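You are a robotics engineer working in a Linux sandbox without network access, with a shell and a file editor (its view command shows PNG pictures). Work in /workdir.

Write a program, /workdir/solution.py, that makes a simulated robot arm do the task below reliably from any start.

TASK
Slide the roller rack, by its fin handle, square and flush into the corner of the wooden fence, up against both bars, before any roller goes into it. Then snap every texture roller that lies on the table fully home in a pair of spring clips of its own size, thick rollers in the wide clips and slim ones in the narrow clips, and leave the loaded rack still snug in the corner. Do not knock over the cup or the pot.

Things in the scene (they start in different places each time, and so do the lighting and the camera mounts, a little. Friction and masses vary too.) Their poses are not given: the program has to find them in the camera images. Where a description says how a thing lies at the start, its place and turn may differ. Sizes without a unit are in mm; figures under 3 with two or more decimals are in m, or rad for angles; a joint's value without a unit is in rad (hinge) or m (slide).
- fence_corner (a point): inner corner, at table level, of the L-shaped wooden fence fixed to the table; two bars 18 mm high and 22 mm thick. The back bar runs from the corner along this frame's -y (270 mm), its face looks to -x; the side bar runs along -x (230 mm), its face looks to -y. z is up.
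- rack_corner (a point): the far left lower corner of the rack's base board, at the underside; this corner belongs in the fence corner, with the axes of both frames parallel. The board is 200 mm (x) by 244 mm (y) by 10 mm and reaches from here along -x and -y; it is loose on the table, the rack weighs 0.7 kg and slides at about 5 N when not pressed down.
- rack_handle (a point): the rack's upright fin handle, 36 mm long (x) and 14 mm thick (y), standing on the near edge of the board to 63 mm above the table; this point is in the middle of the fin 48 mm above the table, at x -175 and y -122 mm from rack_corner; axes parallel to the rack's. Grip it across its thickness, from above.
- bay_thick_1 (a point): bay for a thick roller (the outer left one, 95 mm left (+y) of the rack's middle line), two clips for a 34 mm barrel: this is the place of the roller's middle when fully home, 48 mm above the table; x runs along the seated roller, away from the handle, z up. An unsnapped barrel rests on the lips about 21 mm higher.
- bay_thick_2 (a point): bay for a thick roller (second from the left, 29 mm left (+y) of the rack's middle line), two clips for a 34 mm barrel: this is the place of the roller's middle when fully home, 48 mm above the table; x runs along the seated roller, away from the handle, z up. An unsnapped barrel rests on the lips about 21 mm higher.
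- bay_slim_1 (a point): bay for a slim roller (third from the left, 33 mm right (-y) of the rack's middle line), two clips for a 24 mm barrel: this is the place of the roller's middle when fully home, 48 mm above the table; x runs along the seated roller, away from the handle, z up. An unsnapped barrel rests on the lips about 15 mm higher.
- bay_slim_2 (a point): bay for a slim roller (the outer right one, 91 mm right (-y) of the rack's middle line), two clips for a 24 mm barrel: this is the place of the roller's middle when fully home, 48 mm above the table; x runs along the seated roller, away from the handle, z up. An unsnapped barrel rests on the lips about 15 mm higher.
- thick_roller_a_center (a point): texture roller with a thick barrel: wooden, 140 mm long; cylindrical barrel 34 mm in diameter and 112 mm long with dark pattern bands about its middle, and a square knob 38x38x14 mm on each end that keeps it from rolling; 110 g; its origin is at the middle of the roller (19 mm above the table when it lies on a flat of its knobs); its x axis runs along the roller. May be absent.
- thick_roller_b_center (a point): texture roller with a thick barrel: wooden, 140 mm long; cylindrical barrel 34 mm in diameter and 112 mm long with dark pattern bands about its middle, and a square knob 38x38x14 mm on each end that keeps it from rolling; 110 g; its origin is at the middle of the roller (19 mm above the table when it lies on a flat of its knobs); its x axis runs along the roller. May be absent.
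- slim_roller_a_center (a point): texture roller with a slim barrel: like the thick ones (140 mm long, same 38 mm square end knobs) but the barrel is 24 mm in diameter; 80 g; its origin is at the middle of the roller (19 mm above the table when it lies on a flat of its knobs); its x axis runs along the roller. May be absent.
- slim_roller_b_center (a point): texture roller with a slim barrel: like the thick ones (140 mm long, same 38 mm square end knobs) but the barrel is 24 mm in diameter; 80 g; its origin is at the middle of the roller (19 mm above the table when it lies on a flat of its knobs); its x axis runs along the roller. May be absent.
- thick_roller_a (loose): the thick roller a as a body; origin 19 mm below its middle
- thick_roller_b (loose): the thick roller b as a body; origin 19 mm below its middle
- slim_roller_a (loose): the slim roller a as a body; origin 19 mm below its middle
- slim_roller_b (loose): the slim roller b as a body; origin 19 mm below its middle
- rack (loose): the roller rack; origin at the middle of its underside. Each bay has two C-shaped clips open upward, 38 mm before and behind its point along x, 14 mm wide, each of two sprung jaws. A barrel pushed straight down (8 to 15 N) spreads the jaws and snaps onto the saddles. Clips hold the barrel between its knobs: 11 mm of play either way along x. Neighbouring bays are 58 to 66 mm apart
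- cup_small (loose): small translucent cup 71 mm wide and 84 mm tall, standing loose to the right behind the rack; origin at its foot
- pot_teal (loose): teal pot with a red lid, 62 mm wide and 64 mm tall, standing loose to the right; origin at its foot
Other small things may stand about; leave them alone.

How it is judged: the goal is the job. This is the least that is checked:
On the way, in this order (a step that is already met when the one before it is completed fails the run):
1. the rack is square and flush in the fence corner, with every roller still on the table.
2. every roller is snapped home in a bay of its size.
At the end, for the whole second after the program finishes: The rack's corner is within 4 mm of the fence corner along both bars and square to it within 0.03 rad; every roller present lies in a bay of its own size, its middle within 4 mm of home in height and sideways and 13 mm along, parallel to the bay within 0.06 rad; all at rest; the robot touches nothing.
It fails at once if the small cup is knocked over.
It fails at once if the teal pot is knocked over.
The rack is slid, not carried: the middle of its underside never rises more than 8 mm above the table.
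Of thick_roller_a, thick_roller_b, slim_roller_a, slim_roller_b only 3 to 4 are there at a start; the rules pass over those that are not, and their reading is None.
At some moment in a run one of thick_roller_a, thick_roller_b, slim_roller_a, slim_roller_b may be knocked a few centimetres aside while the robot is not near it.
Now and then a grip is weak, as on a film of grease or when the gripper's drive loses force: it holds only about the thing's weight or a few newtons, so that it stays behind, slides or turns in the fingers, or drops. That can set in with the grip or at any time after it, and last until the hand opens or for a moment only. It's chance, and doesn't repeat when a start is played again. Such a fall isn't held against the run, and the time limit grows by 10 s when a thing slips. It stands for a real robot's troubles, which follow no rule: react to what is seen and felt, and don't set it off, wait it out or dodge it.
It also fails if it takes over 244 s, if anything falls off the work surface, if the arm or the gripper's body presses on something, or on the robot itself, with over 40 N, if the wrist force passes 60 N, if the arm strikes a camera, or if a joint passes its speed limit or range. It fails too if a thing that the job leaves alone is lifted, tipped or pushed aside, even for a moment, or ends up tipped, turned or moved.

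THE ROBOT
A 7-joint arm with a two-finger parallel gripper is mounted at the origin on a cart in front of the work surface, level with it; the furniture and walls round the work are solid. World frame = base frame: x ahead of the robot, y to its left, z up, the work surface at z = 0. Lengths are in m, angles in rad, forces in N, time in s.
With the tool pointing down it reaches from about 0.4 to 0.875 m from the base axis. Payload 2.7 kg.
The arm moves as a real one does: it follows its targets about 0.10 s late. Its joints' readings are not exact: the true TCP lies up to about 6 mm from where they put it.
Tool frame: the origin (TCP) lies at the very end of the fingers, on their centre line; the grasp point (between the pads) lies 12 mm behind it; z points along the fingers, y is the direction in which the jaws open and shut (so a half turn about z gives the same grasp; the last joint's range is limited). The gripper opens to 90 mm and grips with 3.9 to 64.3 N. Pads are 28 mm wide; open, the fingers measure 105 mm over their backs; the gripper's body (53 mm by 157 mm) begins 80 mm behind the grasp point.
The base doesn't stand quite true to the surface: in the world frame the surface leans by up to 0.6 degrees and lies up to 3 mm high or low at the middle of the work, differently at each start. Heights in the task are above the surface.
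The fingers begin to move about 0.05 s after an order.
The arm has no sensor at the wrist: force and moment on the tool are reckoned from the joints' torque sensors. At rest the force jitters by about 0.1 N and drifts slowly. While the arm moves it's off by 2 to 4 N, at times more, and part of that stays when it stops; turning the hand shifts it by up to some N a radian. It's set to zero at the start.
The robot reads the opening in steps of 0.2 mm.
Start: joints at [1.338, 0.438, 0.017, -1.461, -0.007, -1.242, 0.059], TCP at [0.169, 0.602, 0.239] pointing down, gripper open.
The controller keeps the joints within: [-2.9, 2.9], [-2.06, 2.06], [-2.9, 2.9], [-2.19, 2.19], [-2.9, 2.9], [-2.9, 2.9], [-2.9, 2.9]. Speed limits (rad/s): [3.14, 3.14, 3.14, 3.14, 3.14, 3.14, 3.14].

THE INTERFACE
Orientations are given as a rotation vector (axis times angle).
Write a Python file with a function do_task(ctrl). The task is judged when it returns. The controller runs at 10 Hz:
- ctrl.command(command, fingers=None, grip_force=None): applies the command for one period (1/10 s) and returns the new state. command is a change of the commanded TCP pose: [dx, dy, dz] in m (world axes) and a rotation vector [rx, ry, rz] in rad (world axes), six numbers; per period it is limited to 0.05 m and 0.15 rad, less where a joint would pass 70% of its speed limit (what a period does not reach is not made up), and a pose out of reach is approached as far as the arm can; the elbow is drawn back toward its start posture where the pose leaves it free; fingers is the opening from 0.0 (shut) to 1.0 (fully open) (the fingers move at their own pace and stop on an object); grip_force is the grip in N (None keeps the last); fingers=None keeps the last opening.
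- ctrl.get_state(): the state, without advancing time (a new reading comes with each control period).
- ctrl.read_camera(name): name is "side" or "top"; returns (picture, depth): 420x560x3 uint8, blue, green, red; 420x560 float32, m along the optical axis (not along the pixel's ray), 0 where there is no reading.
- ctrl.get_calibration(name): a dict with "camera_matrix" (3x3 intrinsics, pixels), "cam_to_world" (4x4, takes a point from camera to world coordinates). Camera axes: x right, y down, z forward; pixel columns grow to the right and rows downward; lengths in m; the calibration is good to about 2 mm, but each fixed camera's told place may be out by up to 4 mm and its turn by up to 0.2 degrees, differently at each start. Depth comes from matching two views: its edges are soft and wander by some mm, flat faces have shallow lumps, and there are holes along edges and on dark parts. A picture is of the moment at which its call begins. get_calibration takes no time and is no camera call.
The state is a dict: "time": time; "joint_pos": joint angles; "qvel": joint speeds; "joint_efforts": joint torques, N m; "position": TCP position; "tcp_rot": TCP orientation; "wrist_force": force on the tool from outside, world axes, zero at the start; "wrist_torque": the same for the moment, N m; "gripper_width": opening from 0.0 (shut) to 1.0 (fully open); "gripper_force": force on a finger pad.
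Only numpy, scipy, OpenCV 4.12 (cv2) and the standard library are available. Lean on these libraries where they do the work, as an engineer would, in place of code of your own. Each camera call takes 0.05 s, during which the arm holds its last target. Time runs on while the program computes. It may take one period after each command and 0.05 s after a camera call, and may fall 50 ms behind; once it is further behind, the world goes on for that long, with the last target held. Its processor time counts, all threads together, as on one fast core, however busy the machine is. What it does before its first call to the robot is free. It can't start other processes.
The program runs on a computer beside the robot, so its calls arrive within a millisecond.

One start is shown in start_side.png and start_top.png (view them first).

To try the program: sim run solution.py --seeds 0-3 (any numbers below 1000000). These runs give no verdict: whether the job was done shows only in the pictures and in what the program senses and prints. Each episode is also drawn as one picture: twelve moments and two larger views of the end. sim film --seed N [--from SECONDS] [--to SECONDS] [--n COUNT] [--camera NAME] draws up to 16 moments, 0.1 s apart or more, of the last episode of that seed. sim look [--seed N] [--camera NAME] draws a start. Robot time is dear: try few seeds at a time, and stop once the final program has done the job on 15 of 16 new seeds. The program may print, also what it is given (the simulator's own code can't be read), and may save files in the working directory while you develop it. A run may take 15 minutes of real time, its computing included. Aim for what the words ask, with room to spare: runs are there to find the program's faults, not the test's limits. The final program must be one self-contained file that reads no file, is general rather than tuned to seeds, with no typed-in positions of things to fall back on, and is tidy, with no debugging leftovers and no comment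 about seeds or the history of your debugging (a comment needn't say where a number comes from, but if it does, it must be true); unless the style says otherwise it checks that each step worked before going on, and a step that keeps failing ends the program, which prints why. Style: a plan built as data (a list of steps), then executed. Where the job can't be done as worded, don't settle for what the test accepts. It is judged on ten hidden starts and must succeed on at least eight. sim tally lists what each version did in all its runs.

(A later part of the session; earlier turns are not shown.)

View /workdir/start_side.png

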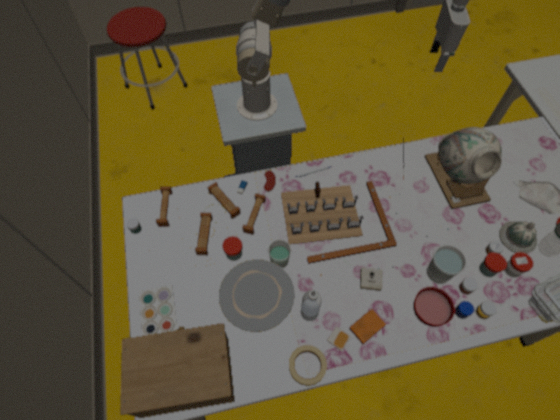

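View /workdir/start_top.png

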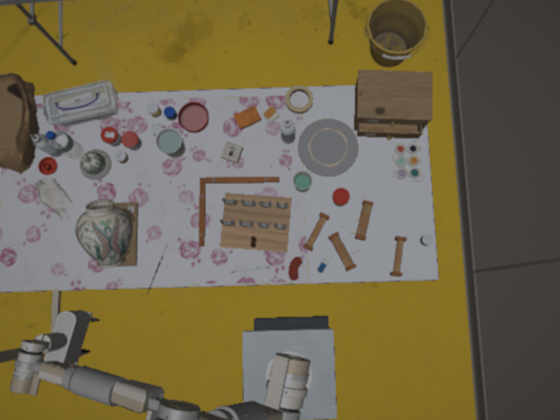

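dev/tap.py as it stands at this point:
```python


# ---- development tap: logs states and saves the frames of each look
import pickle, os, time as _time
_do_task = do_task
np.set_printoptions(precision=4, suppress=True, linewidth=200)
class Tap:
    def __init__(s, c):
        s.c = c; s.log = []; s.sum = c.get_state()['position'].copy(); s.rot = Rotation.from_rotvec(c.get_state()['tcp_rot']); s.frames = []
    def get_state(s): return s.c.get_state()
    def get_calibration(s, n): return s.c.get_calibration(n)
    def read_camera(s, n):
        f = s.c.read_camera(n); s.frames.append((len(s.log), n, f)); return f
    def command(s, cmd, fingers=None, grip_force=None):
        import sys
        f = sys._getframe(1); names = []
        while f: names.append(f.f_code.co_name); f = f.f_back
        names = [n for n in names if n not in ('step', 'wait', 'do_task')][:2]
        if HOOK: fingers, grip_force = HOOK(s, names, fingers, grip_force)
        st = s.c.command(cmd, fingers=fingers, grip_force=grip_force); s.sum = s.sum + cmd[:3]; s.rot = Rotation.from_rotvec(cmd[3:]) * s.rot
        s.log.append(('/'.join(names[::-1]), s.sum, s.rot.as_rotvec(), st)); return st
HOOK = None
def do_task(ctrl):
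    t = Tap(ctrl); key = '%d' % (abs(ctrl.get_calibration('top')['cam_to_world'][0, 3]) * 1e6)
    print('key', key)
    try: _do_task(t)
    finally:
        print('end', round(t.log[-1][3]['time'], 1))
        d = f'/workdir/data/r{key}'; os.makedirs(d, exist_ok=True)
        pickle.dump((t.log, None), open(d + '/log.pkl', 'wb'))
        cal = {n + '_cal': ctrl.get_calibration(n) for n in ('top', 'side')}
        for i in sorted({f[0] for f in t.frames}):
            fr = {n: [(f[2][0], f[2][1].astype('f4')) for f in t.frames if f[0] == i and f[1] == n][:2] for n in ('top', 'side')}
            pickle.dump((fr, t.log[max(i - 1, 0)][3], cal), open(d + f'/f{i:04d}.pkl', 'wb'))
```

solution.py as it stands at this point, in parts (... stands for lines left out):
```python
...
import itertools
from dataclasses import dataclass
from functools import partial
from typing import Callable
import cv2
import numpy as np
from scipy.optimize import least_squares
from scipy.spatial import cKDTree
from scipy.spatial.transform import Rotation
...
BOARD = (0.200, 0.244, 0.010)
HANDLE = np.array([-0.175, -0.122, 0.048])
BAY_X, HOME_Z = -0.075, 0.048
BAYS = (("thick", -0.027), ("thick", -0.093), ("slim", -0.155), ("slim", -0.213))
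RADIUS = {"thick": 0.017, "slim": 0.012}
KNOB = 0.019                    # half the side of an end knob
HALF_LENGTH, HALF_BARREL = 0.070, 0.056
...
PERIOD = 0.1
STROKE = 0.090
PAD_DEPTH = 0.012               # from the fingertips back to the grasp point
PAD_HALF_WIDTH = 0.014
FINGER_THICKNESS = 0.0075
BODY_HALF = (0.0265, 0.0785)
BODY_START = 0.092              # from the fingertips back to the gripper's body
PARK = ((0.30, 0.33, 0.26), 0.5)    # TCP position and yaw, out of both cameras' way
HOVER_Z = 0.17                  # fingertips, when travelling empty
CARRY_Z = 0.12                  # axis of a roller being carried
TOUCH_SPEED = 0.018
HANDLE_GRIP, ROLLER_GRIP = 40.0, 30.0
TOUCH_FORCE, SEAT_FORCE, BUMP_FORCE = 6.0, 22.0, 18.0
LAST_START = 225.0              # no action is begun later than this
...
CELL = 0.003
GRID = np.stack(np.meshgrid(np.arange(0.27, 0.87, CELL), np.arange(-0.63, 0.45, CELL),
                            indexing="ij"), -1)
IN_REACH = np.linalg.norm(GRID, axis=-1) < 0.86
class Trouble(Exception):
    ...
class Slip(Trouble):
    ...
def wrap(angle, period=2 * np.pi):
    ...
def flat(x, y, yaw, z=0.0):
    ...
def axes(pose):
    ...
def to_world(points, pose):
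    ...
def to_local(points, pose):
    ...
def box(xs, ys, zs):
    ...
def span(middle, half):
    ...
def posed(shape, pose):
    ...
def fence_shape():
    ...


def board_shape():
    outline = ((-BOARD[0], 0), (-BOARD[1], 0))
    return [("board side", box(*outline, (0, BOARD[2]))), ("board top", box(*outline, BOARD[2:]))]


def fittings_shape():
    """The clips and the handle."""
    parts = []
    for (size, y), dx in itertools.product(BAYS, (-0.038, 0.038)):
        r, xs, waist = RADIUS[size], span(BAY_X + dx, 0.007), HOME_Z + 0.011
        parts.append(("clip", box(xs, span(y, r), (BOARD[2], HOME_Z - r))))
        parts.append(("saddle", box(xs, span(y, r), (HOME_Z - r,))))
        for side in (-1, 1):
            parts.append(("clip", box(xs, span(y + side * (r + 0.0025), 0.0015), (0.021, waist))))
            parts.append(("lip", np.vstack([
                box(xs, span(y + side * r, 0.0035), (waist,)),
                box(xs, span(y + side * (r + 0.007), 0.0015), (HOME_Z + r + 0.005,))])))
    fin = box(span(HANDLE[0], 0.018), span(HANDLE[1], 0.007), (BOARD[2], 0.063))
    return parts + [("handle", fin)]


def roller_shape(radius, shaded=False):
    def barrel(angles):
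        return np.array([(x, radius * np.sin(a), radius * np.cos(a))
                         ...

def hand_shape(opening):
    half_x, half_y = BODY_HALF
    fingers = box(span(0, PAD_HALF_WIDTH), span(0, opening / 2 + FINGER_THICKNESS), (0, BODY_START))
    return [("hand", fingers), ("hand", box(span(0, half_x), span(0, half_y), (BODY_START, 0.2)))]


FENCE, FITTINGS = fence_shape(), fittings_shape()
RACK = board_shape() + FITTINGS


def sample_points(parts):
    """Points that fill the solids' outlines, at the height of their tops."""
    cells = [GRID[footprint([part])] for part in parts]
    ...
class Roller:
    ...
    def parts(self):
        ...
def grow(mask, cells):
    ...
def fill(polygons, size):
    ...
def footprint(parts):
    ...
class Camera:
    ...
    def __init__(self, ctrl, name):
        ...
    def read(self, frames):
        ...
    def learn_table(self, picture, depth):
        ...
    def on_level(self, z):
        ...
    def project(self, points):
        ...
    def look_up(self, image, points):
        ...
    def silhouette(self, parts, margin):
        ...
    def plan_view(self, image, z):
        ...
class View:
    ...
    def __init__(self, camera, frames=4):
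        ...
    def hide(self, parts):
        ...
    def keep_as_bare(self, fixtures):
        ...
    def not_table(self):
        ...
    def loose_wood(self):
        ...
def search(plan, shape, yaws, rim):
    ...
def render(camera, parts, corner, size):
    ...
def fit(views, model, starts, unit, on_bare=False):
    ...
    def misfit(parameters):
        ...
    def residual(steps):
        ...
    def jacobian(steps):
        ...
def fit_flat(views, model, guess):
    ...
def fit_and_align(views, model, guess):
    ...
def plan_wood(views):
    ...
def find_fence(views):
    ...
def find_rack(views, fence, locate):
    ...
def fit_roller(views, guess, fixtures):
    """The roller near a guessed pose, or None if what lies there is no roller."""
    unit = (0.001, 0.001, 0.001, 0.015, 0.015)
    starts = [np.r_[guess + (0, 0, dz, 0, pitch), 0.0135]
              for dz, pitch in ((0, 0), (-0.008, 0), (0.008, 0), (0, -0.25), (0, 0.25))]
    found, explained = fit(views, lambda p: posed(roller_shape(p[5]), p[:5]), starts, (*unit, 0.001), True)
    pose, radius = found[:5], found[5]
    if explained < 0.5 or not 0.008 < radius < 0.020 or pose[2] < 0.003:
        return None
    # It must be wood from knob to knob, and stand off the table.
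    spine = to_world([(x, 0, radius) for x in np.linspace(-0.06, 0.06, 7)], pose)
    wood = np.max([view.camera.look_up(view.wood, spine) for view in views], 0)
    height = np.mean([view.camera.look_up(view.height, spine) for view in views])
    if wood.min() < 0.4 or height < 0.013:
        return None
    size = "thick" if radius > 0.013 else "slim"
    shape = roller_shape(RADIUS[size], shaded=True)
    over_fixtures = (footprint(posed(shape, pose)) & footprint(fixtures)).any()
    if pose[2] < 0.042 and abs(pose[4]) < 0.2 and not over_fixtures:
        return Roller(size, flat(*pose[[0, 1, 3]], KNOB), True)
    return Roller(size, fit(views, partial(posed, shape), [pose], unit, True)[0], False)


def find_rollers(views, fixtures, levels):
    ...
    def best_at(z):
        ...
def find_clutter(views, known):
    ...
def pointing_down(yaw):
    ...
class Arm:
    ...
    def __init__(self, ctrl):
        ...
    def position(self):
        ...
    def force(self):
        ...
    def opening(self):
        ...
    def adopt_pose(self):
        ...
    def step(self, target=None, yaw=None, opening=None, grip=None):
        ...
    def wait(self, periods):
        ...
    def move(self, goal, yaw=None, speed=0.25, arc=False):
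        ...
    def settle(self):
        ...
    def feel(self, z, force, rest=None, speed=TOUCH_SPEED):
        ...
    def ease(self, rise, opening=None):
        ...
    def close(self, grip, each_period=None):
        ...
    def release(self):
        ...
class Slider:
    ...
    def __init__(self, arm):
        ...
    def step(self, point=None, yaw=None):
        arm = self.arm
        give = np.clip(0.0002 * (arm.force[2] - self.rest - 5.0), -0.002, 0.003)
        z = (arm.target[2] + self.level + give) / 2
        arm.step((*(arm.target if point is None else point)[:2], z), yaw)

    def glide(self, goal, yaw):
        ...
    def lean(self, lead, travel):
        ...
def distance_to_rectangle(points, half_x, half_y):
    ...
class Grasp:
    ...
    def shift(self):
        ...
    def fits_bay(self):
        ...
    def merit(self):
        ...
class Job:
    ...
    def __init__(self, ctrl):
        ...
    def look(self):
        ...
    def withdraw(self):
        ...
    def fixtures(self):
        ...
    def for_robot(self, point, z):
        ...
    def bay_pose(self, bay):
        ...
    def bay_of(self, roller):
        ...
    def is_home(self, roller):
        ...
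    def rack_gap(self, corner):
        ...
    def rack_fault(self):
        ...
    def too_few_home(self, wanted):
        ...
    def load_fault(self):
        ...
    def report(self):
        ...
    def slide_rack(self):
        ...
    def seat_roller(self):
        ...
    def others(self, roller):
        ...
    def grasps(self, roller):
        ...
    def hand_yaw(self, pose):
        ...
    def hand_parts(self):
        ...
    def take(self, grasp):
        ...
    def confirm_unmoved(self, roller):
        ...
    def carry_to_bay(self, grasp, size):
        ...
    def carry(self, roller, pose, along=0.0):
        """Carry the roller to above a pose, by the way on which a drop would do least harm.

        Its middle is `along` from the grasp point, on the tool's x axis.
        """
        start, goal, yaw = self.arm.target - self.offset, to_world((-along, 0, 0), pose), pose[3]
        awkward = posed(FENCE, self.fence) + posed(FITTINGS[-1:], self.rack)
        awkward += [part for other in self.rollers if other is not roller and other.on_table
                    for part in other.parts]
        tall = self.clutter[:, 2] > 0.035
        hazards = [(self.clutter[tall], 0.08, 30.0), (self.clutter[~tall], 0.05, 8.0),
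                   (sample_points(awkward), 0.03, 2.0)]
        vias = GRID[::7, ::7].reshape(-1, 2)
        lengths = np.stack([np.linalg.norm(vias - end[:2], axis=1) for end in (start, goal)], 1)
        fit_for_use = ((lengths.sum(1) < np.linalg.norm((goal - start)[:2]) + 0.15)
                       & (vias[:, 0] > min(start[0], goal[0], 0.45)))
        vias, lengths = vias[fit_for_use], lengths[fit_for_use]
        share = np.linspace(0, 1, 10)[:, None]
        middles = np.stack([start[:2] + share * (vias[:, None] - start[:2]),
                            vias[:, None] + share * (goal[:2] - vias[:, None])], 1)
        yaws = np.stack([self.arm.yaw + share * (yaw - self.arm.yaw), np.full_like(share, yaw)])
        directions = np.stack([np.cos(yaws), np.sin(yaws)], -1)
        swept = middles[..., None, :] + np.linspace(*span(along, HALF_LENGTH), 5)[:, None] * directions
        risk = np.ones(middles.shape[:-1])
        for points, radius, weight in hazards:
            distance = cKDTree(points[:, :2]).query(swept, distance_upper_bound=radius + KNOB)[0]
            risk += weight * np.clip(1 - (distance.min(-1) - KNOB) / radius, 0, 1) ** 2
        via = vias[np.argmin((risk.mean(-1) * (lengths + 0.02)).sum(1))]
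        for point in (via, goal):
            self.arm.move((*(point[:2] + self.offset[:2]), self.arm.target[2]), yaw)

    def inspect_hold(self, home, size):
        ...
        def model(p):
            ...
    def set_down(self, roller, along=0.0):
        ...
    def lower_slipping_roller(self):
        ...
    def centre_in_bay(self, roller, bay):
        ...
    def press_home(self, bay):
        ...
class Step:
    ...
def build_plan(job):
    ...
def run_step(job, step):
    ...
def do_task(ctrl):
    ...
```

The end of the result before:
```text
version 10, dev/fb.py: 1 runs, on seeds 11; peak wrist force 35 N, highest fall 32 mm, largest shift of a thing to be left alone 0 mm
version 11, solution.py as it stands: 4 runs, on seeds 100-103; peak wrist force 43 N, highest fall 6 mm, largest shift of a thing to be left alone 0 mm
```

```bash
cd /workdir && cat > dev/probe.py <<'EOF'

_jobs=[]
_init=Job.__init__
def _i(self,c): _jobs.append(self); _init(self,c)
Job.__init__=_i
_inner=_do_task
def touch(job,p,yaw,z0):
    a=job.arm
    a.move(job.for_robot(p,0.10),yaw); a.move(job.for_robot(p,z0+0.012)); a.settle(); a.wait(3)
    rest=a.force[2]; tr=[]
    for _ in range(60):
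        a.step(a.target-(0,0,0.0006)); tr.append((a.position[2],a.force[2]-rest))
        if tr[-1][1]>14: break
    a.ease(0.006); a.move((*a.target[:2],0.10+job.table_z))
    tr=np.array(tr); print('    ',[(round(z*1000,1),round(f,1)) for z,f in tr[-7:].tolist()])
    return tr[np.argmax(tr[:,1]>4),0]
def _do_task(ctrl):
    _inner(ctrl); job=_jobs[0]; a=job.arm
    a.step(opening=0.0,grip=20.)
    a.move(job.for_robot(job.bay_pose(BAYS[0]),0.17),job.fence[3],arc=True)
    for r in job.rollers:
        bay=job.bay_of(r)
        zt=touch(job,job.bay_pose(bay),job.fence[3],HOME_Z+RADIUS[r.size])
        zb=touch(job,to_world((-0.178,np.clip(bay[1],-0.22,-0.03) if abs(bay[1]+0.122)>0.04 else -0.122+np.sign(bay[1]+0.122)*0.04,0),job.fence),job.fence[3],0.010)
        print(r.size,'axis height by touch',round((zt-zb+0.010-RADIUS[r.size])*1000,1),'camera',round(r.pose[2]*1000,1))
EOF
cat solution.py dev/tap.py dev/probe.py > dev/pr.py; sim run dev/pr.py --seeds 101
```

```text
seed 101: ran (162.36 s, 11.66 s of it while the program computed)
  peaks (forces smoothed over 0.04 s; joint_speed as a share of its limit): {'wrist_N': 42.85, 'joint_speed': 0.41}
  printed:
    key 260230
      0.0 s  slide the rack into the corner: the rack is 45.6 mm and 59.1 mm off the bars, -0.060 rad off square
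     21.3 s  seat roller 1 of 4: 0 of the 4 rollers in sight are home
     44.0 s  seat roller 2 of 4: 1 of the 4 rollers in sight are home
     66.9 s  seat roller 3 of 4: 2 of the 4 rollers in sight are home
     90.8 s  seat roller 4 of 4: 3 of the 4 rollers in sight are home
    112.7 s  done; as the cameras see it:
      rack: (+2.0, +3.5) mm and +0.003 rad from the corner
      slim roller: (-0.4, +2.6, +2.5) mm from home
      thick roller: (-0.5, +2.1, +2.4) mm from home
      thick roller: (+2.9, +1.9, +3.4) mm from home
      slim roller: (+2.8, +2.2, +1.8) mm from home
         [(61.9, -0.1), (61.4, 1.9), (61.3, 5.2), (61.2, 8.0), (61.1, 10.7), (61.0, 13.7), (60.9, 16.5)]
         [(12.5, -0.1), (11.9, -0.3), (11.3, -0.3), (10.7, -0.3), (10.3, 4.9), (10.2, 9.7), (10.1, 15.1)]
    slim axis height by touch 49.0 camera 50.5
         [(66.4, -0.5), (66.1, 3.0), (66.1, 5.6), (66.0, 8.3), (65.9, 10.6), (65.9, 13.3), (65.8, 15.7)]
         [(11.9, 0.7), (11.3, 0.5), (10.7, 0.1), (10.2, 2.5), (10.1, 7.5), (10.0, 11.9), (10.0, 16.4)]
    thick axis height by touch 49.0 camera 50.4
         [(66.3, 0.6), (66.1, 3.7), (66.0, 6.3), (65.9, 8.9), (65.9, 11.1), (65.8, 13.2), (65.8, 15.0)]
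         [(11.9, 0.1), (11.3, 0.1), (10.7, -0.2), (10.2, 2.6), (10.1, 7.4), (10.1, 11.3), (10.0, 15.3)]
    thick axis height by touch 48.9 camera 51.4
         [(61.4, -0.7), (61.2, 2.8), (61.0, 5.8), (61.0, 8.4), (60.9, 10.9), (60.8, 13.6), (60.8, 16.6)]
         [(12.5, 2.0), (11.9, 2.3), (11.3, 1.9), (10.7, 2.2), (10.2, 6.0), (10.1, 11.6), (10.1, 16.9)]
    slim axis height by touch 48.8 camera 49.8
    end 161.1
seed 101 drawn, picture: /workdir/pics/film_29_101.png
1 run
```

```bash
cd /workdir && python3 - <<'EOF'
import pickle,numpy as np
np.set_printoptions(precision=4,suppress=True,linewidth=200)
log,_=pickle.load(open('data/r260230/log.pkl','rb'))
F=np.array([np.linalg.norm(l[3]['wrist_force']) for l in log])
for i in range(1,len(F)-1):
    if F[i]>22 and F[i]>=F[i-1] and F[i]>=F[i+1]: print(i,round(log[i][3]['time'],1),log[i][0],np.array(log[i][3]['wrist_force']).round(1))
i=F.argmax()
for l in log[i-14:i+5]: print(round(l[3]['time'],1),l[0],l[1],np.array(l[3]['position']),np.array(l[3]['wrist_force']).round(1),round(l[3]['gripper_width']*90,1))
q=np.array([np.abs(l[3]['qvel']).max() for l in log]); i=q.argmax(); print(q.max(),log[i][0],log[i][3]['time'],log[i][3]['qvel'])
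J=np.array([l[3]['joint_pos'] for l in log]);print(J.min(0),J.max(0))
EOF
```

```text
150 17.8 slide_rack/lean [-23.7  -8.3  35.5]
153 18.1 slide_rack/lean [-17.8 -10.5  38. ]
263 31.3 take/ease [-6.6  1.2 25.5]
360 41.2 press_home/feel [-5.2 -3.3 23.5]
558 64.0 press_home/feel [-5.7 -2.1 27.5]
765 87.8 press_home/feel [-3.7 -1.3 22.7]
864 100.3 take/ease [-4.4  4.  22.1]
955 109.6 press_home/feel [-7.6 -1.3 27.2]
16.4 slide_rack/lean [0.4956 0.2027 0.036 ] [0.4884 0.2    0.0353] [-6.7 -3.5 16.4] 13.9
16.5 slide_rack/lean [0.4976 0.2026 0.0359] [0.4904 0.1999 0.0353] [-6.9 -3.9 17. ] 13.9
16.6 slide_rack/lean [0.4996 0.2025 0.036 ] [0.4924 0.1998 0.0353] [-6.7 -3.4 16.9] 13.9
16.7 slide_rack/lean [0.5016 0.2024 0.036 ] [0.4944 0.1997 0.0354] [-6.2 -3.4 17.4] 13.9
16.8 slide_rack/lean [0.5036 0.2023 0.036 ] [0.4964 0.1996 0.0354] [-5.3 -3.7 17.5] 13.9
16.9 slide_rack/lean [0.5056 0.2022 0.0361] [0.4984 0.1995 0.0354] [-5.  -3.7 16.9] 13.9
17.0 slide_rack/lean [0.5076 0.2021 0.036 ] [0.4986 0.1995 0.0354] [-11.4  -3.5  23.1] 13.9
17.1 slide_rack/lean [0.5096 0.202  0.0365] [0.4986 0.1994 0.0354] [-15.5  -3.   25.8] 13.9
17.2 slide_rack/lean [0.5116 0.2018 0.0368] [0.4987 0.1994 0.0353] [-19.5  -2.8  27.3] 13.9
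17.3 slide_rack/lean [0.5118 0.2018 0.0369] [0.4988 0.1994 0.0353] [-21.2  -2.5  29.9] 13.9
17.4 slide_rack/lean [0.5119 0.2018 0.0369] [0.4988 0.1994 0.0352] [-21.7  -2.6  30.2] 13.9
17.5 slide_rack/lean [0.5104 0.2032 0.037 ] [0.4988 0.1994 0.0352] [-22.   -3.6  31.8] 13.9
17.6 slide_rack/lean [0.509  0.2045 0.037 ] [0.4988 0.1994 0.0352] [-22.7  -5.   32.8] 13.9
17.7 slide_rack/lean [0.5075 0.2059 0.037 ] [0.4988 0.1994 0.0352] [-23.6  -6.2  34.3] 13.9
17.8 slide_rack/lean [0.5061 0.2073 0.037 ] [0.4988 0.1994 0.0352] [-23.7  -8.3  35.5] 13.9
17.9 slide_rack/lean [0.5052 0.2081 0.037 ] [0.4988 0.1994 0.0352] [-18.7  -9.   35.1] 13.9
18.0 slide_rack/lean [0.5052 0.2081 0.037 ] [0.4988 0.1994 0.0352] [-17.7  -9.5  36. ] 13.9
18.1 slide_rack/lean [0.5052 0.2081 0.037 ] [0.4988 0.1994 0.0352] [-17.8 -10.5  38. ] 13.9
18.2 slide_rack/lean [0.5041 0.2064 0.037 ] [0.4988 0.1994 0.0352] [-12.9  -9.9  32.7] 13.9
1.3028340477596836 take/move 94.575 [-0.7346  0.1785 -0.206   0.0618  0.0821  0.1086 -1.3028]
[-0.6576  0.0656 -0.368  -2.051  -0.1065 -1.2418 -1.5704] [ 1.3381  0.7455  0.2151 -1.3928  0.1814 -0.631   1.2793]
```

```bash
cd /workdir && python3 - <<'EOF'
import pickle,numpy as np,glob
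np.set_printoptions(precision=4,suppress=True,linewidth=200)
log,_=pickle.load(open('data/r260230/log.pkl','rb'))
for l in log[72:165:2]: print(round(l[3]['time'],1),l[0],l[1],np.array(l[3]['position']),np.array(l[3]['wrist_force']).round(1),round(l[3]['gripper_width']*90,1))
for f in sorted(glob.glob('data/r*/log.pkl')):
    log,_=pickle.load(open(f,'rb'))
    s=[l for l in log if l[0].startswith('slide_rack/lean')]
    if not s: continue
    F=np.array([l[3]['wrist_force'] for l in s]); z=np.array([l[3]['position'][2] for l in s]); zt=np.array([l[1][2] for l in s])
    print(f,len(s),'maxF',np.linalg.norm(F,axis=1).max().round(1),'Fz',F[:,2].min().round(1),F[:,2].max().round(1),'z',z[0].round(4),z.min().round(4),z.max().round(4),'zt',zt.min().round(4),zt.max().round(4))
EOF
```

```text
10.0 run_step/slide_rack [0.4436 0.1467 0.034 ] [0.4437 0.1471 0.0349] [1.9 0.5 2.1] 43.9
10.2 slide_rack/close [0.4436 0.1467 0.034 ] [0.4437 0.1472 0.0348] [1.8 0.2 2.2] 41.4
10.4 slide_rack/close [0.4436 0.1467 0.0333] [0.4441 0.1476 0.0347] [2.  2.2 2.7] 19.2
10.6 slide_rack/close [0.4436 0.1467 0.0336] [0.4443 0.148  0.0347] [0.8 3.3 7.2] 13.9
10.8 slide_rack/glide [0.4439 0.1523 0.0341] [0.4442 0.1482 0.0347] [ 2.5 -3.1 10.9] 13.9
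11.0 slide_rack/glide [0.4441 0.1579 0.0349] [0.444  0.1494 0.0346] [ 3.8 -5.4 13.6] 13.9
11.2 slide_rack/glide [0.4444 0.1635 0.0346] [0.4433 0.1548 0.0346] [ 1.8 -5.  11.6] 13.9
11.4 slide_rack/glide [0.4447 0.1691 0.0349] [0.4438 0.16   0.0346] [ 1.2 -4.6 10.8] 13.9
11.6 slide_rack/glide [0.4449 0.1747 0.0348] [0.444  0.1657 0.0346] [ 1.1 -5.6 11.1] 13.9
11.8 slide_rack/glide [0.4452 0.1803 0.0348] [0.4444 0.1712 0.0346] [ 0.  -5.9 11.5] 13.9
12.0 slide_rack/lean [0.445  0.184  0.0349] [0.4447 0.1766 0.0346] [ 0.6 -4.6 11.5] 13.9
12.2 slide_rack/lean [0.445  0.188  0.0348] [0.4445 0.1795 0.0346] [ 0.7 -5.9 10.7] 13.9
12.4 slide_rack/lean [0.445  0.1914 0.0348] [0.4446 0.1831 0.0346] [ 2.2 -5.5 11.4] 13.9
12.6 slide_rack/lean [0.445  0.1949 0.0348] [0.4446 0.1867 0.0346] [ 2.2 -5.1 10.5] 13.9
12.8 slide_rack/lean [0.445  0.1984 0.0348] [0.4446 0.1901 0.0346] [ 2.4 -4.5 12.1] 13.9
13.0 slide_rack/lean [0.4451 0.2019 0.0349] [0.4446 0.1936 0.0346] [ 1.3 -4.4 10. ] 13.9
13.2 slide_rack/lean [0.4451 0.2053 0.0347] [0.4448 0.197  0.0346] [ 2.1 -4.3 10.9] 13.9
13.4 slide_rack/lean [0.4453 0.2087 0.0348] [0.4449 0.2004 0.0346] [ 2.4 -4.1 10.7] 13.9
13.6 slide_rack/lean [0.4455 0.2121 0.0348] [0.445  0.2022 0.0346] [ 2.3 -8.8 12.4] 13.9
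13.8 slide_rack/lean [0.4455 0.2122 0.035 ] [0.445  0.2022 0.0346] [  2.4 -12.   11.8] 13.9
14.0 slide_rack/lean [0.4489 0.2102 0.035 ] [0.445  0.2022 0.0346] [  0.2 -12.7  14.6] 13.9
14.2 slide_rack/lean [0.4523 0.2081 0.0357] [0.4456 0.2022 0.0346] [-5.4 -9.2 16.5] 13.9
14.4 slide_rack/lean [0.4559 0.2063 0.0356] [0.4481 0.202  0.0346] [-6.7 -6.5 14.9] 13.9
14.6 slide_rack/lean [0.4597 0.2051 0.0356] [0.4521 0.2018 0.0347] [-6.9 -3.9 15. ] 13.9
14.8 slide_rack/lean [0.4637 0.2045 0.0356] [0.4562 0.2016 0.0348] [-7.7 -3.1 15.4] 13.9
15.0 slide_rack/lean [0.4677 0.2042 0.0358] [0.4602 0.2014 0.0348] [-6.6 -3.5 15.8] 13.9
15.2 slide_rack/lean [0.4716 0.2039 0.0358] [0.4643 0.2012 0.0349] [-6.2 -3.7 16.5] 13.9
15.4 slide_rack/lean [0.4756 0.2037 0.0359] [0.4683 0.201  0.035 ] [-7.2 -3.9 15.9] 13.9
15.6 slide_rack/lean [0.4796 0.2035 0.0358] [0.4723 0.2008 0.035 ] [-7.4 -3.1 16.7] 13.9
15.8 slide_rack/lean [0.4836 0.2033 0.0359] [0.4763 0.2006 0.0351] [-7.6 -2.8 17. ] 13.9
16.0 slide_rack/lean [0.4876 0.2031 0.036 ] [0.4803 0.2004 0.0352] [-7.8 -3.5 16.4] 13.9
16.2 slide_rack/lean [0.4916 0.2029 0.0359] [0.4843 0.2002 0.0352] [-7.2 -3.3 17.5] 13.9
16.4 slide_rack/lean [0.4956 0.2027 0.036 ] [0.4884 0.2    0.0353] [-6.7 -3.5 16.4] 13.9
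16.6 slide_rack/lean [0.4996 0.2025 0.036 ] [0.4924 0.1998 0.0353] [-6.7 -3.4 16.9] 13.9
16.8 slide_rack/lean [0.5036 0.2023 0.036 ] [0.4964 0.1996 0.0354] [-5.3 -3.7 17.5] 13.9
17.0 slide_rack/lean [0.5076 0.2021 0.036 ] [0.4986 0.1995 0.0354] [-11.4  -3.5  23.1] 13.9
17.2 slide_rack/lean [0.5116 0.2018 0.0368] [0.4987 0.1994 0.0353] [-19.5  -2.8  27.3] 13.9
17.4 slide_rack/lean [0.5119 0.2018 0.0369] [0.4988 0.1994 0.0352] [-21.7  -2.6  30.2] 13.9
17.6 slide_rack/lean [0.509  0.2045 0.037 ] [0.4988 0.1994 0.0352] [-22.7  -5.   32.8] 13.9
17.8 slide_rack/lean [0.5061 0.2073 0.037 ] [0.4988 0.1994 0.0352] [-23.7  -8.3  35.5] 13.9
18.0 slide_rack/lean [0.5052 0.2081 0.037 ] [0.4988 0.1994 0.0352] [-17.7  -9.5  36. ] 13.9
18.2 slide_rack/lean [0.5041 0.2064 0.037 ] [0.4988 0.1994 0.0352] [-12.9  -9.9  32.7] 13.9
18.4 slide_rack/lean [0.502 0.203 0.037] [0.4988 0.1994 0.0352] [-6.9 -6.9 27.1] 13.9
18.6 slide_rack/lean [0.5009 0.2013 0.037 ] [0.4989 0.1994 0.0352] [-2.2 -3.2 22. ] 13.9
18.8 release/ease [0.501  0.2013 0.0382] [0.4995 0.2003 0.0348] [ 1.6 -0.1  2. ] 16.5
19.0 withdraw/release [0.501  0.2013 0.0382] [0.4994 0.2015 0.0351] [2.1 0.2 1.4] 29.5
19.2 release/move [0.501  0.2013 0.0422] [0.5009 0.2017 0.0382] [ 1.2 -0.2 -0.1] 29.8
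data/r260230/log.pkl 68 maxF 43.5 Fz 10.0 38.0 z 0.0346 0.0346 0.0354 zt 0.0347 0.037
data/r273448/log.pkl 61 maxF 26.0 Fz -3.1 12.4 z 0.0307 0.0307 0.0319 zt 0.0322 0.0351
data/r280108/log.pkl 56 maxF 37.5 Fz -1.9 28.0 z 0.0343 0.0343 0.0348 zt 0.0334 0.0365
data/r280452/log.pkl 61 maxF 37.6 Fz 1.6 20.6 z 0.0347 0.0347 0.0354 zt 0.0336 0.0369
data/r295137/log.pkl 53 maxF 34.7 Fz 3.1 22.6 z 0.0344 0.0342 0.0346 zt 0.0335 0.0366
data/r311113/log.pkl 73 maxF 32.4 Fz 5.1 26.6 z 0.0343 0.0342 0.0344 zt 0.0339 0.037
data/r314069/log.pkl 67 maxF 32.4 Fz -2.6 15.5 z 0.0336 0.0332 0.0346 zt 0.0325 0.0354
```

```bash
cd /workdir && sim film --seed 103 --from 34.3 --to 58 --n 2 --camera top; sim film --seed 100 --from 116 --to 121 --n 6 --camera side
```

```text
picture: /workdir/pics/part_2_103.png
picture: /workdir/pics/part_3_100.png
```

View /workdir/pics/part_2_103.png

View /workdir/pics/part_3_100.png

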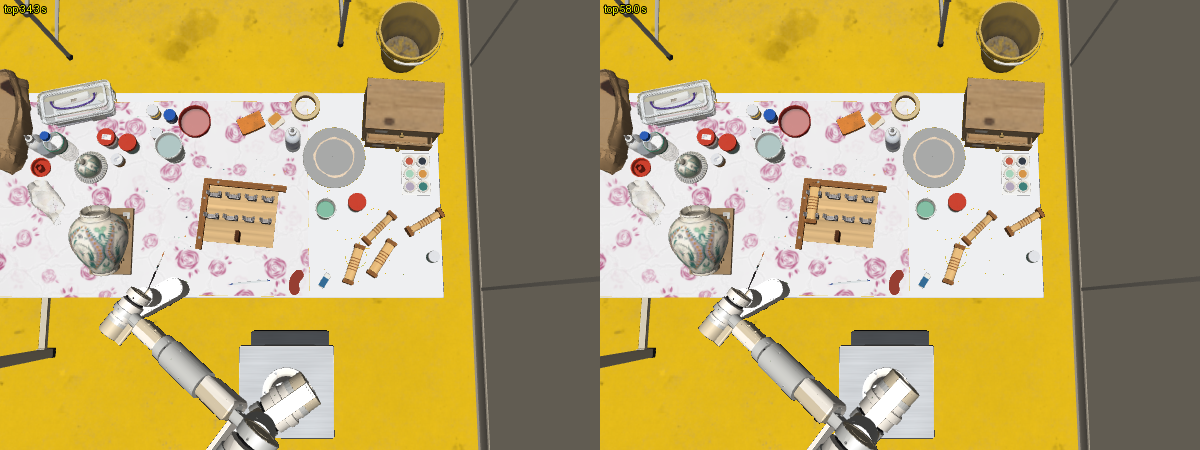

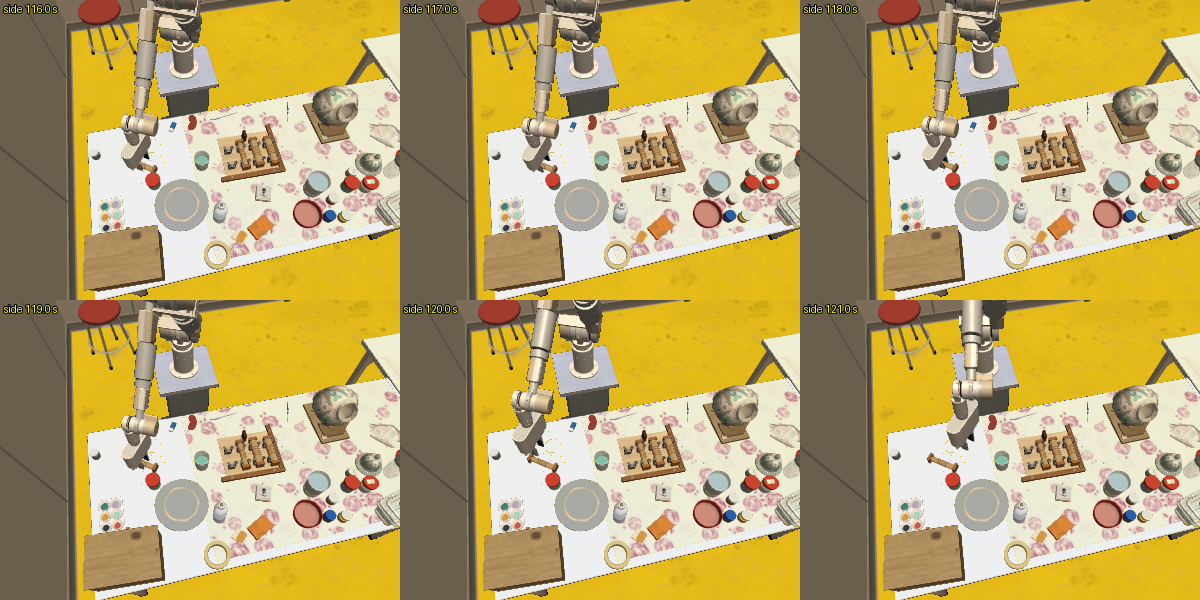

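```bash
cd /workdir && sed -i 's/- 5.0), -0.002, 0.003)/- 5.0), -0.002, 0.005)/' solution.py && grep -n "give =" solution.py && cat dev/replay.py | head -60; cat > dev/edge.py <<'EOF'

LAST_START=40
_jobs=[]
_init=Job.__init__
def _i(self,c): _jobs.append(self); _init(self,c)
Job.__init__=_i
_inner=_do_task
def _do_task(ctrl):
    _inner(ctrl); job=_jobs[0]
    for _ in range(3):
        job.arm.wait(1); job.look(); print([(r.size,r.pose[[0,1,3]].round(3)) for r in job.rollers])
EOF
cat solution.py dev/tap.py dev/edge.py | sed 's/if f\[0\] == i and f\[1\] == n\]\[:2\]/if f[0] == i and f[1] == n][:12]/' > dev/pr.py; sim run dev/pr.py --seeds 103
```

```text
583:        give = np.clip(0.0002 * (arm.force[2] - self.rest - 5.0), -0.002, 0.005)
import sys,time,pickle,itertools;sys.path.insert(0,'.')
import numpy as np
import solution as S
np.set_printoptions(precision=4,suppress=True,linewidth=200)
class Fake:
    def load(s,f):
        d=pickle.load(open(f,'rb'))
        if isinstance(d,dict): s.fr,s.st,s.cal=d,d['state'],d
        else: s.fr,s.st,s.cal=d
        s.it={n:itertools.cycle(s.fr[n]) for n in('top','side')}
    def get_state(s): return s.st
    def get_calibration(s,n): return s.cal[n+'_cal']
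    def read_camera(s,n): return next(s.it[n])
def rep(j):
    print('  rack',S.to_local(j.rack[:3],j.fence)*1000,round(j.rack[3]-j.fence[3],4),[(r.size,r.on_table,j.bay_of(r),bool(j.is_home(r))) for r in j.rollers])
if __name__=='__main__':
  c=Fake()
  if 'a' in sys.argv[1]:
    for k in range(8):
        c.load(f'data/cap{k}.pkl');t=time.process_time();j=S.Job(c);print(k,time.process_time()-t,j.fence);rep(j)
        print([np.array(j.choose_grasp(r)) for r in j.rollers])
  if 'b' in sys.argv[1]:
    for K in(1,2):
        c.load(f'data/s{K}_start.pkl');j=S.Job(c)
        c.load(f'data/s{K}_cornered.pkl');j.look();rep(j);j.rack_is_empty=False
        for i in range(4 if K==1 else 3):
            c.load(f'data/s{K}_done{i}.pkl');t=time.process_time();j.look();print(K,i,time.process_time()-t);rep(j)
seed 103: ran (52.45 s, 9.85 s of it while the program computed)
  peaks (forces smoothed over 0.04 s; joint_speed as a share of its limit): {'wrist_N': 33.37, 'joint_speed': 0.23}
  printed:
    key 275790
      0.0 s  slide the rack into the corner: the rack is 23.5 mm and 65.8 mm off the bars, -0.122 rad off square
     19.6 s  seat roller 1 of 4: 0 of the 4 rollers in sight are home
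    Stopped: no time is left for 'seat roller 2 of 4': 1 of the 3 rollers in sight are home
    [('thick', array([ 0.423, -0.223,  2.807])), ('slim', array([ 0.548, -0.312,  2.352])), ('slim', array([ 0.571, -0.47 ,  2.104])), ('thick', array([0.627, 0.258, 3.031]))]
    [('thick', array([ 0.423, -0.223,  2.806])), ('slim', array([ 0.549, -0.312,  2.353])), ('thick', array([0.627, 0.258, 3.031])), ('slim', array([ 0.571, -0.47 ,  2.102]))]
    [('thick', array([ 0.423, -0.223,  2.807])), ('slim', array([ 0.549, -0.312,  2.352])), ('thick', array([0.627, 0.258, 3.031])), ('slim', array([ 0.571, -0.47 ,  2.103]))]
    end 49.0
seed 103 drawn, picture: /workdir/pics/film_30_103.png
1 run
```

```bash
cd /workdir && ls data/r275790; cat > dev/t13.py <<'EOF'
import sys;sys.path.insert(0,'dev');sys.path.insert(0,'.')
from replay import *
import glob,cv2
fs=sorted(glob.glob('data/r275790/f*.pkl'))
c=Fake();c.load(fs[0]);j=S.Job(c);c.load(fs[1]);j.look();j.rack_is_empty=False
_fit=S.fit;_fr=S.fit_roller
def fr(views,guess,fx):
    last=[]
    def f(*a,**k): r=_fit(*a,**k);last.append(r);return r
    S.fit=f;r=_fr(views,guess,fx);S.fit=_fit
    found,e=last[0]
    spine=S.to_world([(x,0,found[5]) for x in np.linspace(-.06,.06,7)],found[:5])
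    if guess[1]<-.42: print('  ',bool(r),guess[:4],found,round(e,2),[v.camera.look_up(v.wood,spine).round(1) for v in views],[v.camera.look_up(v.usable,spine)*1 for v in views],np.mean([v.camera.look_up(v.height,spine) for v in views]).round(4))
    return r
S.fit_roller=fr
for f in fs[4:]:
    c.load(f);print(f);j.look()
ims=[]
for v in j.views:
    u,w=v.camera.project(np.array([.571,-.47,.02])).astype(int)
    p=c.fr[v.camera.name][0][0]
    s=np.s_[max(w-45,0):w+45,max(u-45,0):u+45]
    ims.append(np.hstack([cv2.resize(x,(360,360),interpolation=0) for x in (p[s],cv2.cvtColor((v.wood[s]*255).astype('u1'),8),cv2.cvtColor((v.usable[s]*255).astype('u1'),8))]))
cv2.imwrite('v.png',np.vstack(ims))
EOF
python3 dev/t13.py
```

View /workdir/v.png

```text
f0000.pkl
f0169.pkl
f0197.pkl
f0307.pkl
f0374.pkl
f0375.pkl
f0376.pkl
f0377.pkl
log.pkl
data/r275790/f0374.pkl
   False [ 0.57   -0.468   0.022   2.1991] [ 0.5707 -0.47    0.0223  2.1054  0.0131  0.0106] 0.94 [array([0., 1., 1., 1., 1., 1., 1.], dtype=float32), array([0., 1., 1., 1., 1., 1., 1.], dtype=float32)] [array([0, 1, 1, 1, 1, 1, 1]), array([0, 1, 1, 1, 1, 1, 1])] 0.0201
data/r275790/f0375.pkl
   True [ 0.57   -0.468   0.022   2.1991] [ 0.5706 -0.47    0.0223  2.1041  0.0128  0.0106] 0.94 [array([0., 1., 1., 1., 1., 1., 1.], dtype=float32), array([1., 1., 1., 1., 1., 1., 1.], dtype=float32)] [array([0, 1, 1, 1, 1, 1, 1]), array([1, 1, 1, 1, 1, 1, 1])] 0.0197
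data/r275790/f0376.pkl
   True [ 0.57   -0.468   0.022   2.1991] [ 0.5706 -0.47    0.0222  2.1022  0.0068  0.0106] 0.94 [array([0., 1., 1., 1., 1., 1., 1.], dtype=float32), array([1., 1., 1., 1., 1., 1., 1.], dtype=float32)] [array([0, 1, 1, 1, 1, 1, 1]), array([1, 1, 1, 1, 1, 1, 1])] 0.0198
data/r275790/f0377.pkl
   True [ 0.57   -0.468   0.022   2.1991] [ 0.5707 -0.4701  0.0222  2.1032  0.0106  0.0106] 0.94 [array([0., 1., 1., 1., 1., 1., 1.], dtype=float32), array([1., 1., 1., 1., 1., 1., 1.], dtype=float32)] [array([0, 1, 1, 1, 1, 1, 1]), array([1, 1, 1, 1, 1, 1, 1])] 0.0195
```

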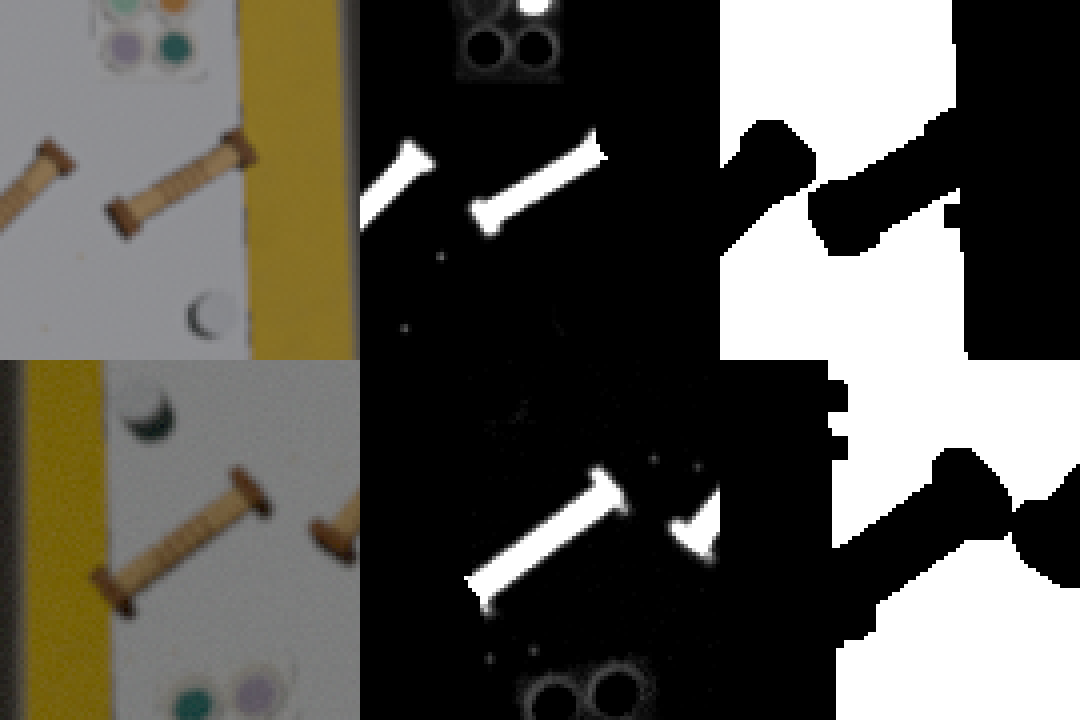

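```bash
cd /workdir && python3 - <<'EOF'
s=open('solution.py').read()
a=s[s.index("    # It must be wood from knob to knob"):s.index('    size = "thick" if radius')]
b='''    # It must stand off the table, and be wood from knob to knob but for an end at the table's edge.
    spine = to_world([(x, 0, radius) for x in np.linspace(-0.06, 0.06, 7)], pose)
    height = np.mean([view.camera.look_up(view.height, spine).clip(0) for view in views])
    wood = np.any([view.camera.look_up(view.wood, spine) > 0.4 for view in views], 0)
    unseen = np.any([~view.camera.look_up(view.usable, spine) for view in views], 0)
    if height < 0.013 or wood.sum() < 5 or not (wood | unseen).all():
        return None
'''
open('solution.py','w').write(s.replace(a,b))
EOF
python3 dev/t13.py | cut -c1-110; cat > dev/t14.py <<'EOF'
import sys;sys.path.insert(0,'dev');sys.path.insert(0,'.')
from replay import *
import glob
c=Fake()
for d in sorted(glob.glob('data/r*/')):
    fs=sorted(glob.glob(d+'f*.pkl'))
    if not fs: continue
    try:
        c.load(fs[0]);j=S.Job(c);out=[len(j.rollers)]
        for f in fs[1:]:
            c.load(f)
            if np.linalg.norm(np.array(c.st['position'])-S.PARK[0])>0.03: continue
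            j.look();out.append(len(j.rollers))
            if j.rack_gap(j.fence) is None: j.rack_is_empty=False
        print(d,out)
    except Exception as e: print(d,repr(e))
for k in range(8):
    c.load(f'data/cap{k}.pkl');j=S.Job(c);print(k,[r.size for r in j.rollers])
EOF
python3 dev/t14.py
```

```text
data/r275790/f0374.pkl
   True [ 0.57   -0.468   0.022   2.1991] [ 0.5707 -0.47    0.0223  2.1054  0.0131  0.0106] 0.94 [array([0., 1
data/r275790/f0375.pkl
   True [ 0.57   -0.468   0.022   2.1991] [ 0.5706 -0.47    0.0223  2.1041  0.0128  0.0106] 0.94 [array([0., 1
data/r275790/f0376.pkl
   True [ 0.57   -0.468   0.022   2.1991] [ 0.5706 -0.47    0.0222  2.1022  0.0068  0.0106] 0.94 [array([0., 1
data/r275790/f0377.pkl
   True [ 0.57   -0.468   0.022   2.1991] [ 0.5707 -0.4701  0.0222  2.1032  0.0106  0.0106] 0.94 [array([0., 1
data/r260230/ [4, 4, 4, 4, 4, 4]
data/r269324/ [4, 4, 4, 4, 4, 4, 4, 4, 4, 4, 4, 4, 4, 4, 4, 4, 4]
data/r273448/ [4, 4, 4, 4, 4, 4, 4, 4, 4, 4, 4, 4, 4, 4, 4]
data/r275790/ [4, 4, 4, 4, 4, 4]
data/r280108/ [4, 4, 4, 4, 4, 4, 4, 4]
data/r280452/ [3, 3, 3, 3, 3]
data/r295137/ [3, 3, 3, 3, 3, 3]
data/r299585/ [4, 4, 4, 4, 4, 4, 4, 4, 4, 4]
data/r311113/ [4, 4, 4, 4, 4, 4, 4]
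data/r314069/ [4, 4, 4, 4, 4, 4, 4]
0 ['thick', 'thick', 'slim', 'slim']
1 ['thick', 'thick', 'slim', 'slim']
2 ['thick', 'slim', 'slim']
3 ['thick', 'thick', 'slim', 'slim']
4 ['thick', 'thick', 'slim', 'slim']
5 ['thick', 'slim', 'slim']
6 ['thick', 'thick', 'slim', 'slim']
7 ['thick', 'thick', 'slim']
```

```bash
cd /workdir && python3 - <<'EOF'
s=open('solution.py').read()
def rep(a,b):
    global s
    assert s.count(a)==1,(s.count(a),a)
    s=s.replace(a,b)
rep('''def fittings_shape():
    """The clips and the handle."""
''','''def clips_shape():
''')
rep('''    fin = box(span(HANDLE[0], 0.018), span(HANDLE[1], 0.007), (BOARD[2], 0.063))
    return parts + [("handle", fin)]
''','''    return parts


def handle_shape():
    return [("handle", box(span(HANDLE[0], 0.018), span(HANDLE[1], 0.007), (BOARD[2], 0.063)))]
''')
rep("FENCE, FITTINGS = fence_shape(), fittings_shape()","FENCE, FITTINGS = fence_shape(), clips_shape() + handle_shape()")
rep("posed(FITTINGS[-1:], self.rack)","posed(handle_shape(), self.rack)")
open('solution.py','w').write(s)
EOF
awk 'length>110{print NR": "length}' solution.py; python3 dev/t13.py | cut -c1-40 | tail -2; md5sum solution.py; sim run solution.py --seeds 104-107
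```

```text
data/r275790/f0377.pkl
   True [ 0.57   -0.468   0.022   2.1991
f5b13bc13e3525c20346d52b2e1479a8  solution.py
seed 104: ran (141.08 s, 13.08 s of it while the program computed)
  peaks (forces smoothed over 0.04 s; joint_speed as a share of its limit): {'wrist_N': 33.17, 'joint_speed': 0.38}
  printed:
      0.0 s  slide the rack into the corner: the rack is 46.2 mm and 55.5 mm off the bars, -0.041 rad off square
     20.5 s  seat roller 1 of 4: 0 of the 4 rollers in sight are home
     43.0 s  seat roller 2 of 4: 1 of the 4 rollers in sight are home
     66.5 s  seat roller 3 of 4: 2 of the 4 rollers in sight are home
     89.5 s  seat roller 4 of 4: 3 of the 4 rollers in sight are home
    109.7 s    the roller could not be gripped level and by its middle, and was laid aside
    114.3 s  seat roller 4 of 4: 3 of the 4 rollers in sight are home
    137.3 s  done; as the cameras see it:
      rack: (-0.2, +1.7) mm and +0.002 rad from the corner
      slim roller: (+0.9, +0.5, +3.9) mm from home
      slim roller: (+2.3, +0.8, +2.9) mm from home
      thick roller: (+1.4, +0.5, +4.1) mm from home
      thick roller: (+10.9, +1.1, +1.7) mm from home
seed 105: ran (106.37 s, 8.78 s of it while the program computed)
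  peaks (forces smoothed over 0.04 s; joint_speed as a share of its limit): {'wrist_N': 34.26, 'joint_speed': 0.38}
  printed:
      0.0 s  slide the rack into the corner: the rack is 20.4 mm and 103.1 mm off the bars, -0.231 rad off square
     20.8 s  seat roller 1 of 3: 0 of the 3 rollers in sight are home
     31.3 s    the grip gave way
     35.8 s  seat roller 1 of 3: 0 of the 3 rollers in sight are home
     59.4 s  seat roller 2 of 3: 1 of the 3 rollers in sight are home
     80.8 s  seat roller 3 of 3: 2 of the 3 rollers in sight are home
    103.2 s  done; as the cameras see it:
      rack: (+0.2, +1.4) mm and +0.002 rad from the corner
      thick roller: (+4.1, +1.8, +3.3) mm from home
      slim roller: (+3.5, +1.6, +2.3) mm from home
      slim roller: (+0.7, +1.3, +2.9) mm from home
seed 106: ran (116.47 s, 8.68 s of it while the program computed)
  peaks (forces smoothed over 0.04 s; joint_speed as a share of its limit): {'wrist_N': 35.72, 'joint_speed': 0.35}
  printed:
      0.0 s  slide the rack into the corner: the rack is 18.5 mm and 98.5 mm off the bars, -0.155 rad off square
     20.5 s  seat roller 1 of 3: 0 of the 3 rollers in sight are home
     42.6 s  seat roller 2 of 3: 1 of the 3 rollers in sight are home
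     64.8 s  seat roller 3 of 3: 2 of the 3 rollers in sight are home
     87.2 s    the roller could not be gripped level and by its middle, and was laid aside
     91.6 s  seat roller 3 of 3: 2 of the 3 rollers in sight are home
    113.2 s  done; as the cameras see it:
      rack: (+0.3, +1.4) mm and +0.001 rad from the corner
      slim roller: (-0.0, +1.4, +3.7) mm from home
      slim roller: (-0.6, +1.6, +2.7) mm from home
      thick roller: (+11.4, +2.0, +3.4) mm from home
seed 107: ran (91.38 s, 7.58 s of it while the program computed)
  peaks (forces smoothed over 0.04 s; joint_speed as a share of its limit): {'wrist_N': 33.62, 'joint_speed': 0.26}
  printed:
      0.0 s  slide the rack into the corner: the rack is 18.8 mm and 73.2 mm off the bars, -0.196 rad off square
     21.2 s  seat roller 1 of 3: 0 of the 3 rollers in sight are home
     42.6 s  seat roller 2 of 3: 1 of the 3 rollers in sight are home
     65.6 s  seat roller 3 of 3: 2 of the 3 rollers in sight are home
     87.9 s  done; as the cameras see it:
      rack: (+1.3, +2.1) mm and -0.003 rad from the corner
      thick roller: (+1.1, +1.4, +5.5) mm from home
      thick roller: (+4.2, +2.2, +2.1) mm from home
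      slim roller: (+3.5, +2.6, +2.8) mm from home
seed 104 drawn, picture: /workdir/pics/film_34_104.png
seed 105 drawn, picture: /workdir/pics/film_34_105.png
seed 106 drawn, picture: /workdir/pics/film_34_106.png
seed 107 drawn, picture: /workdir/pics/film_34_107.png
4 run
```

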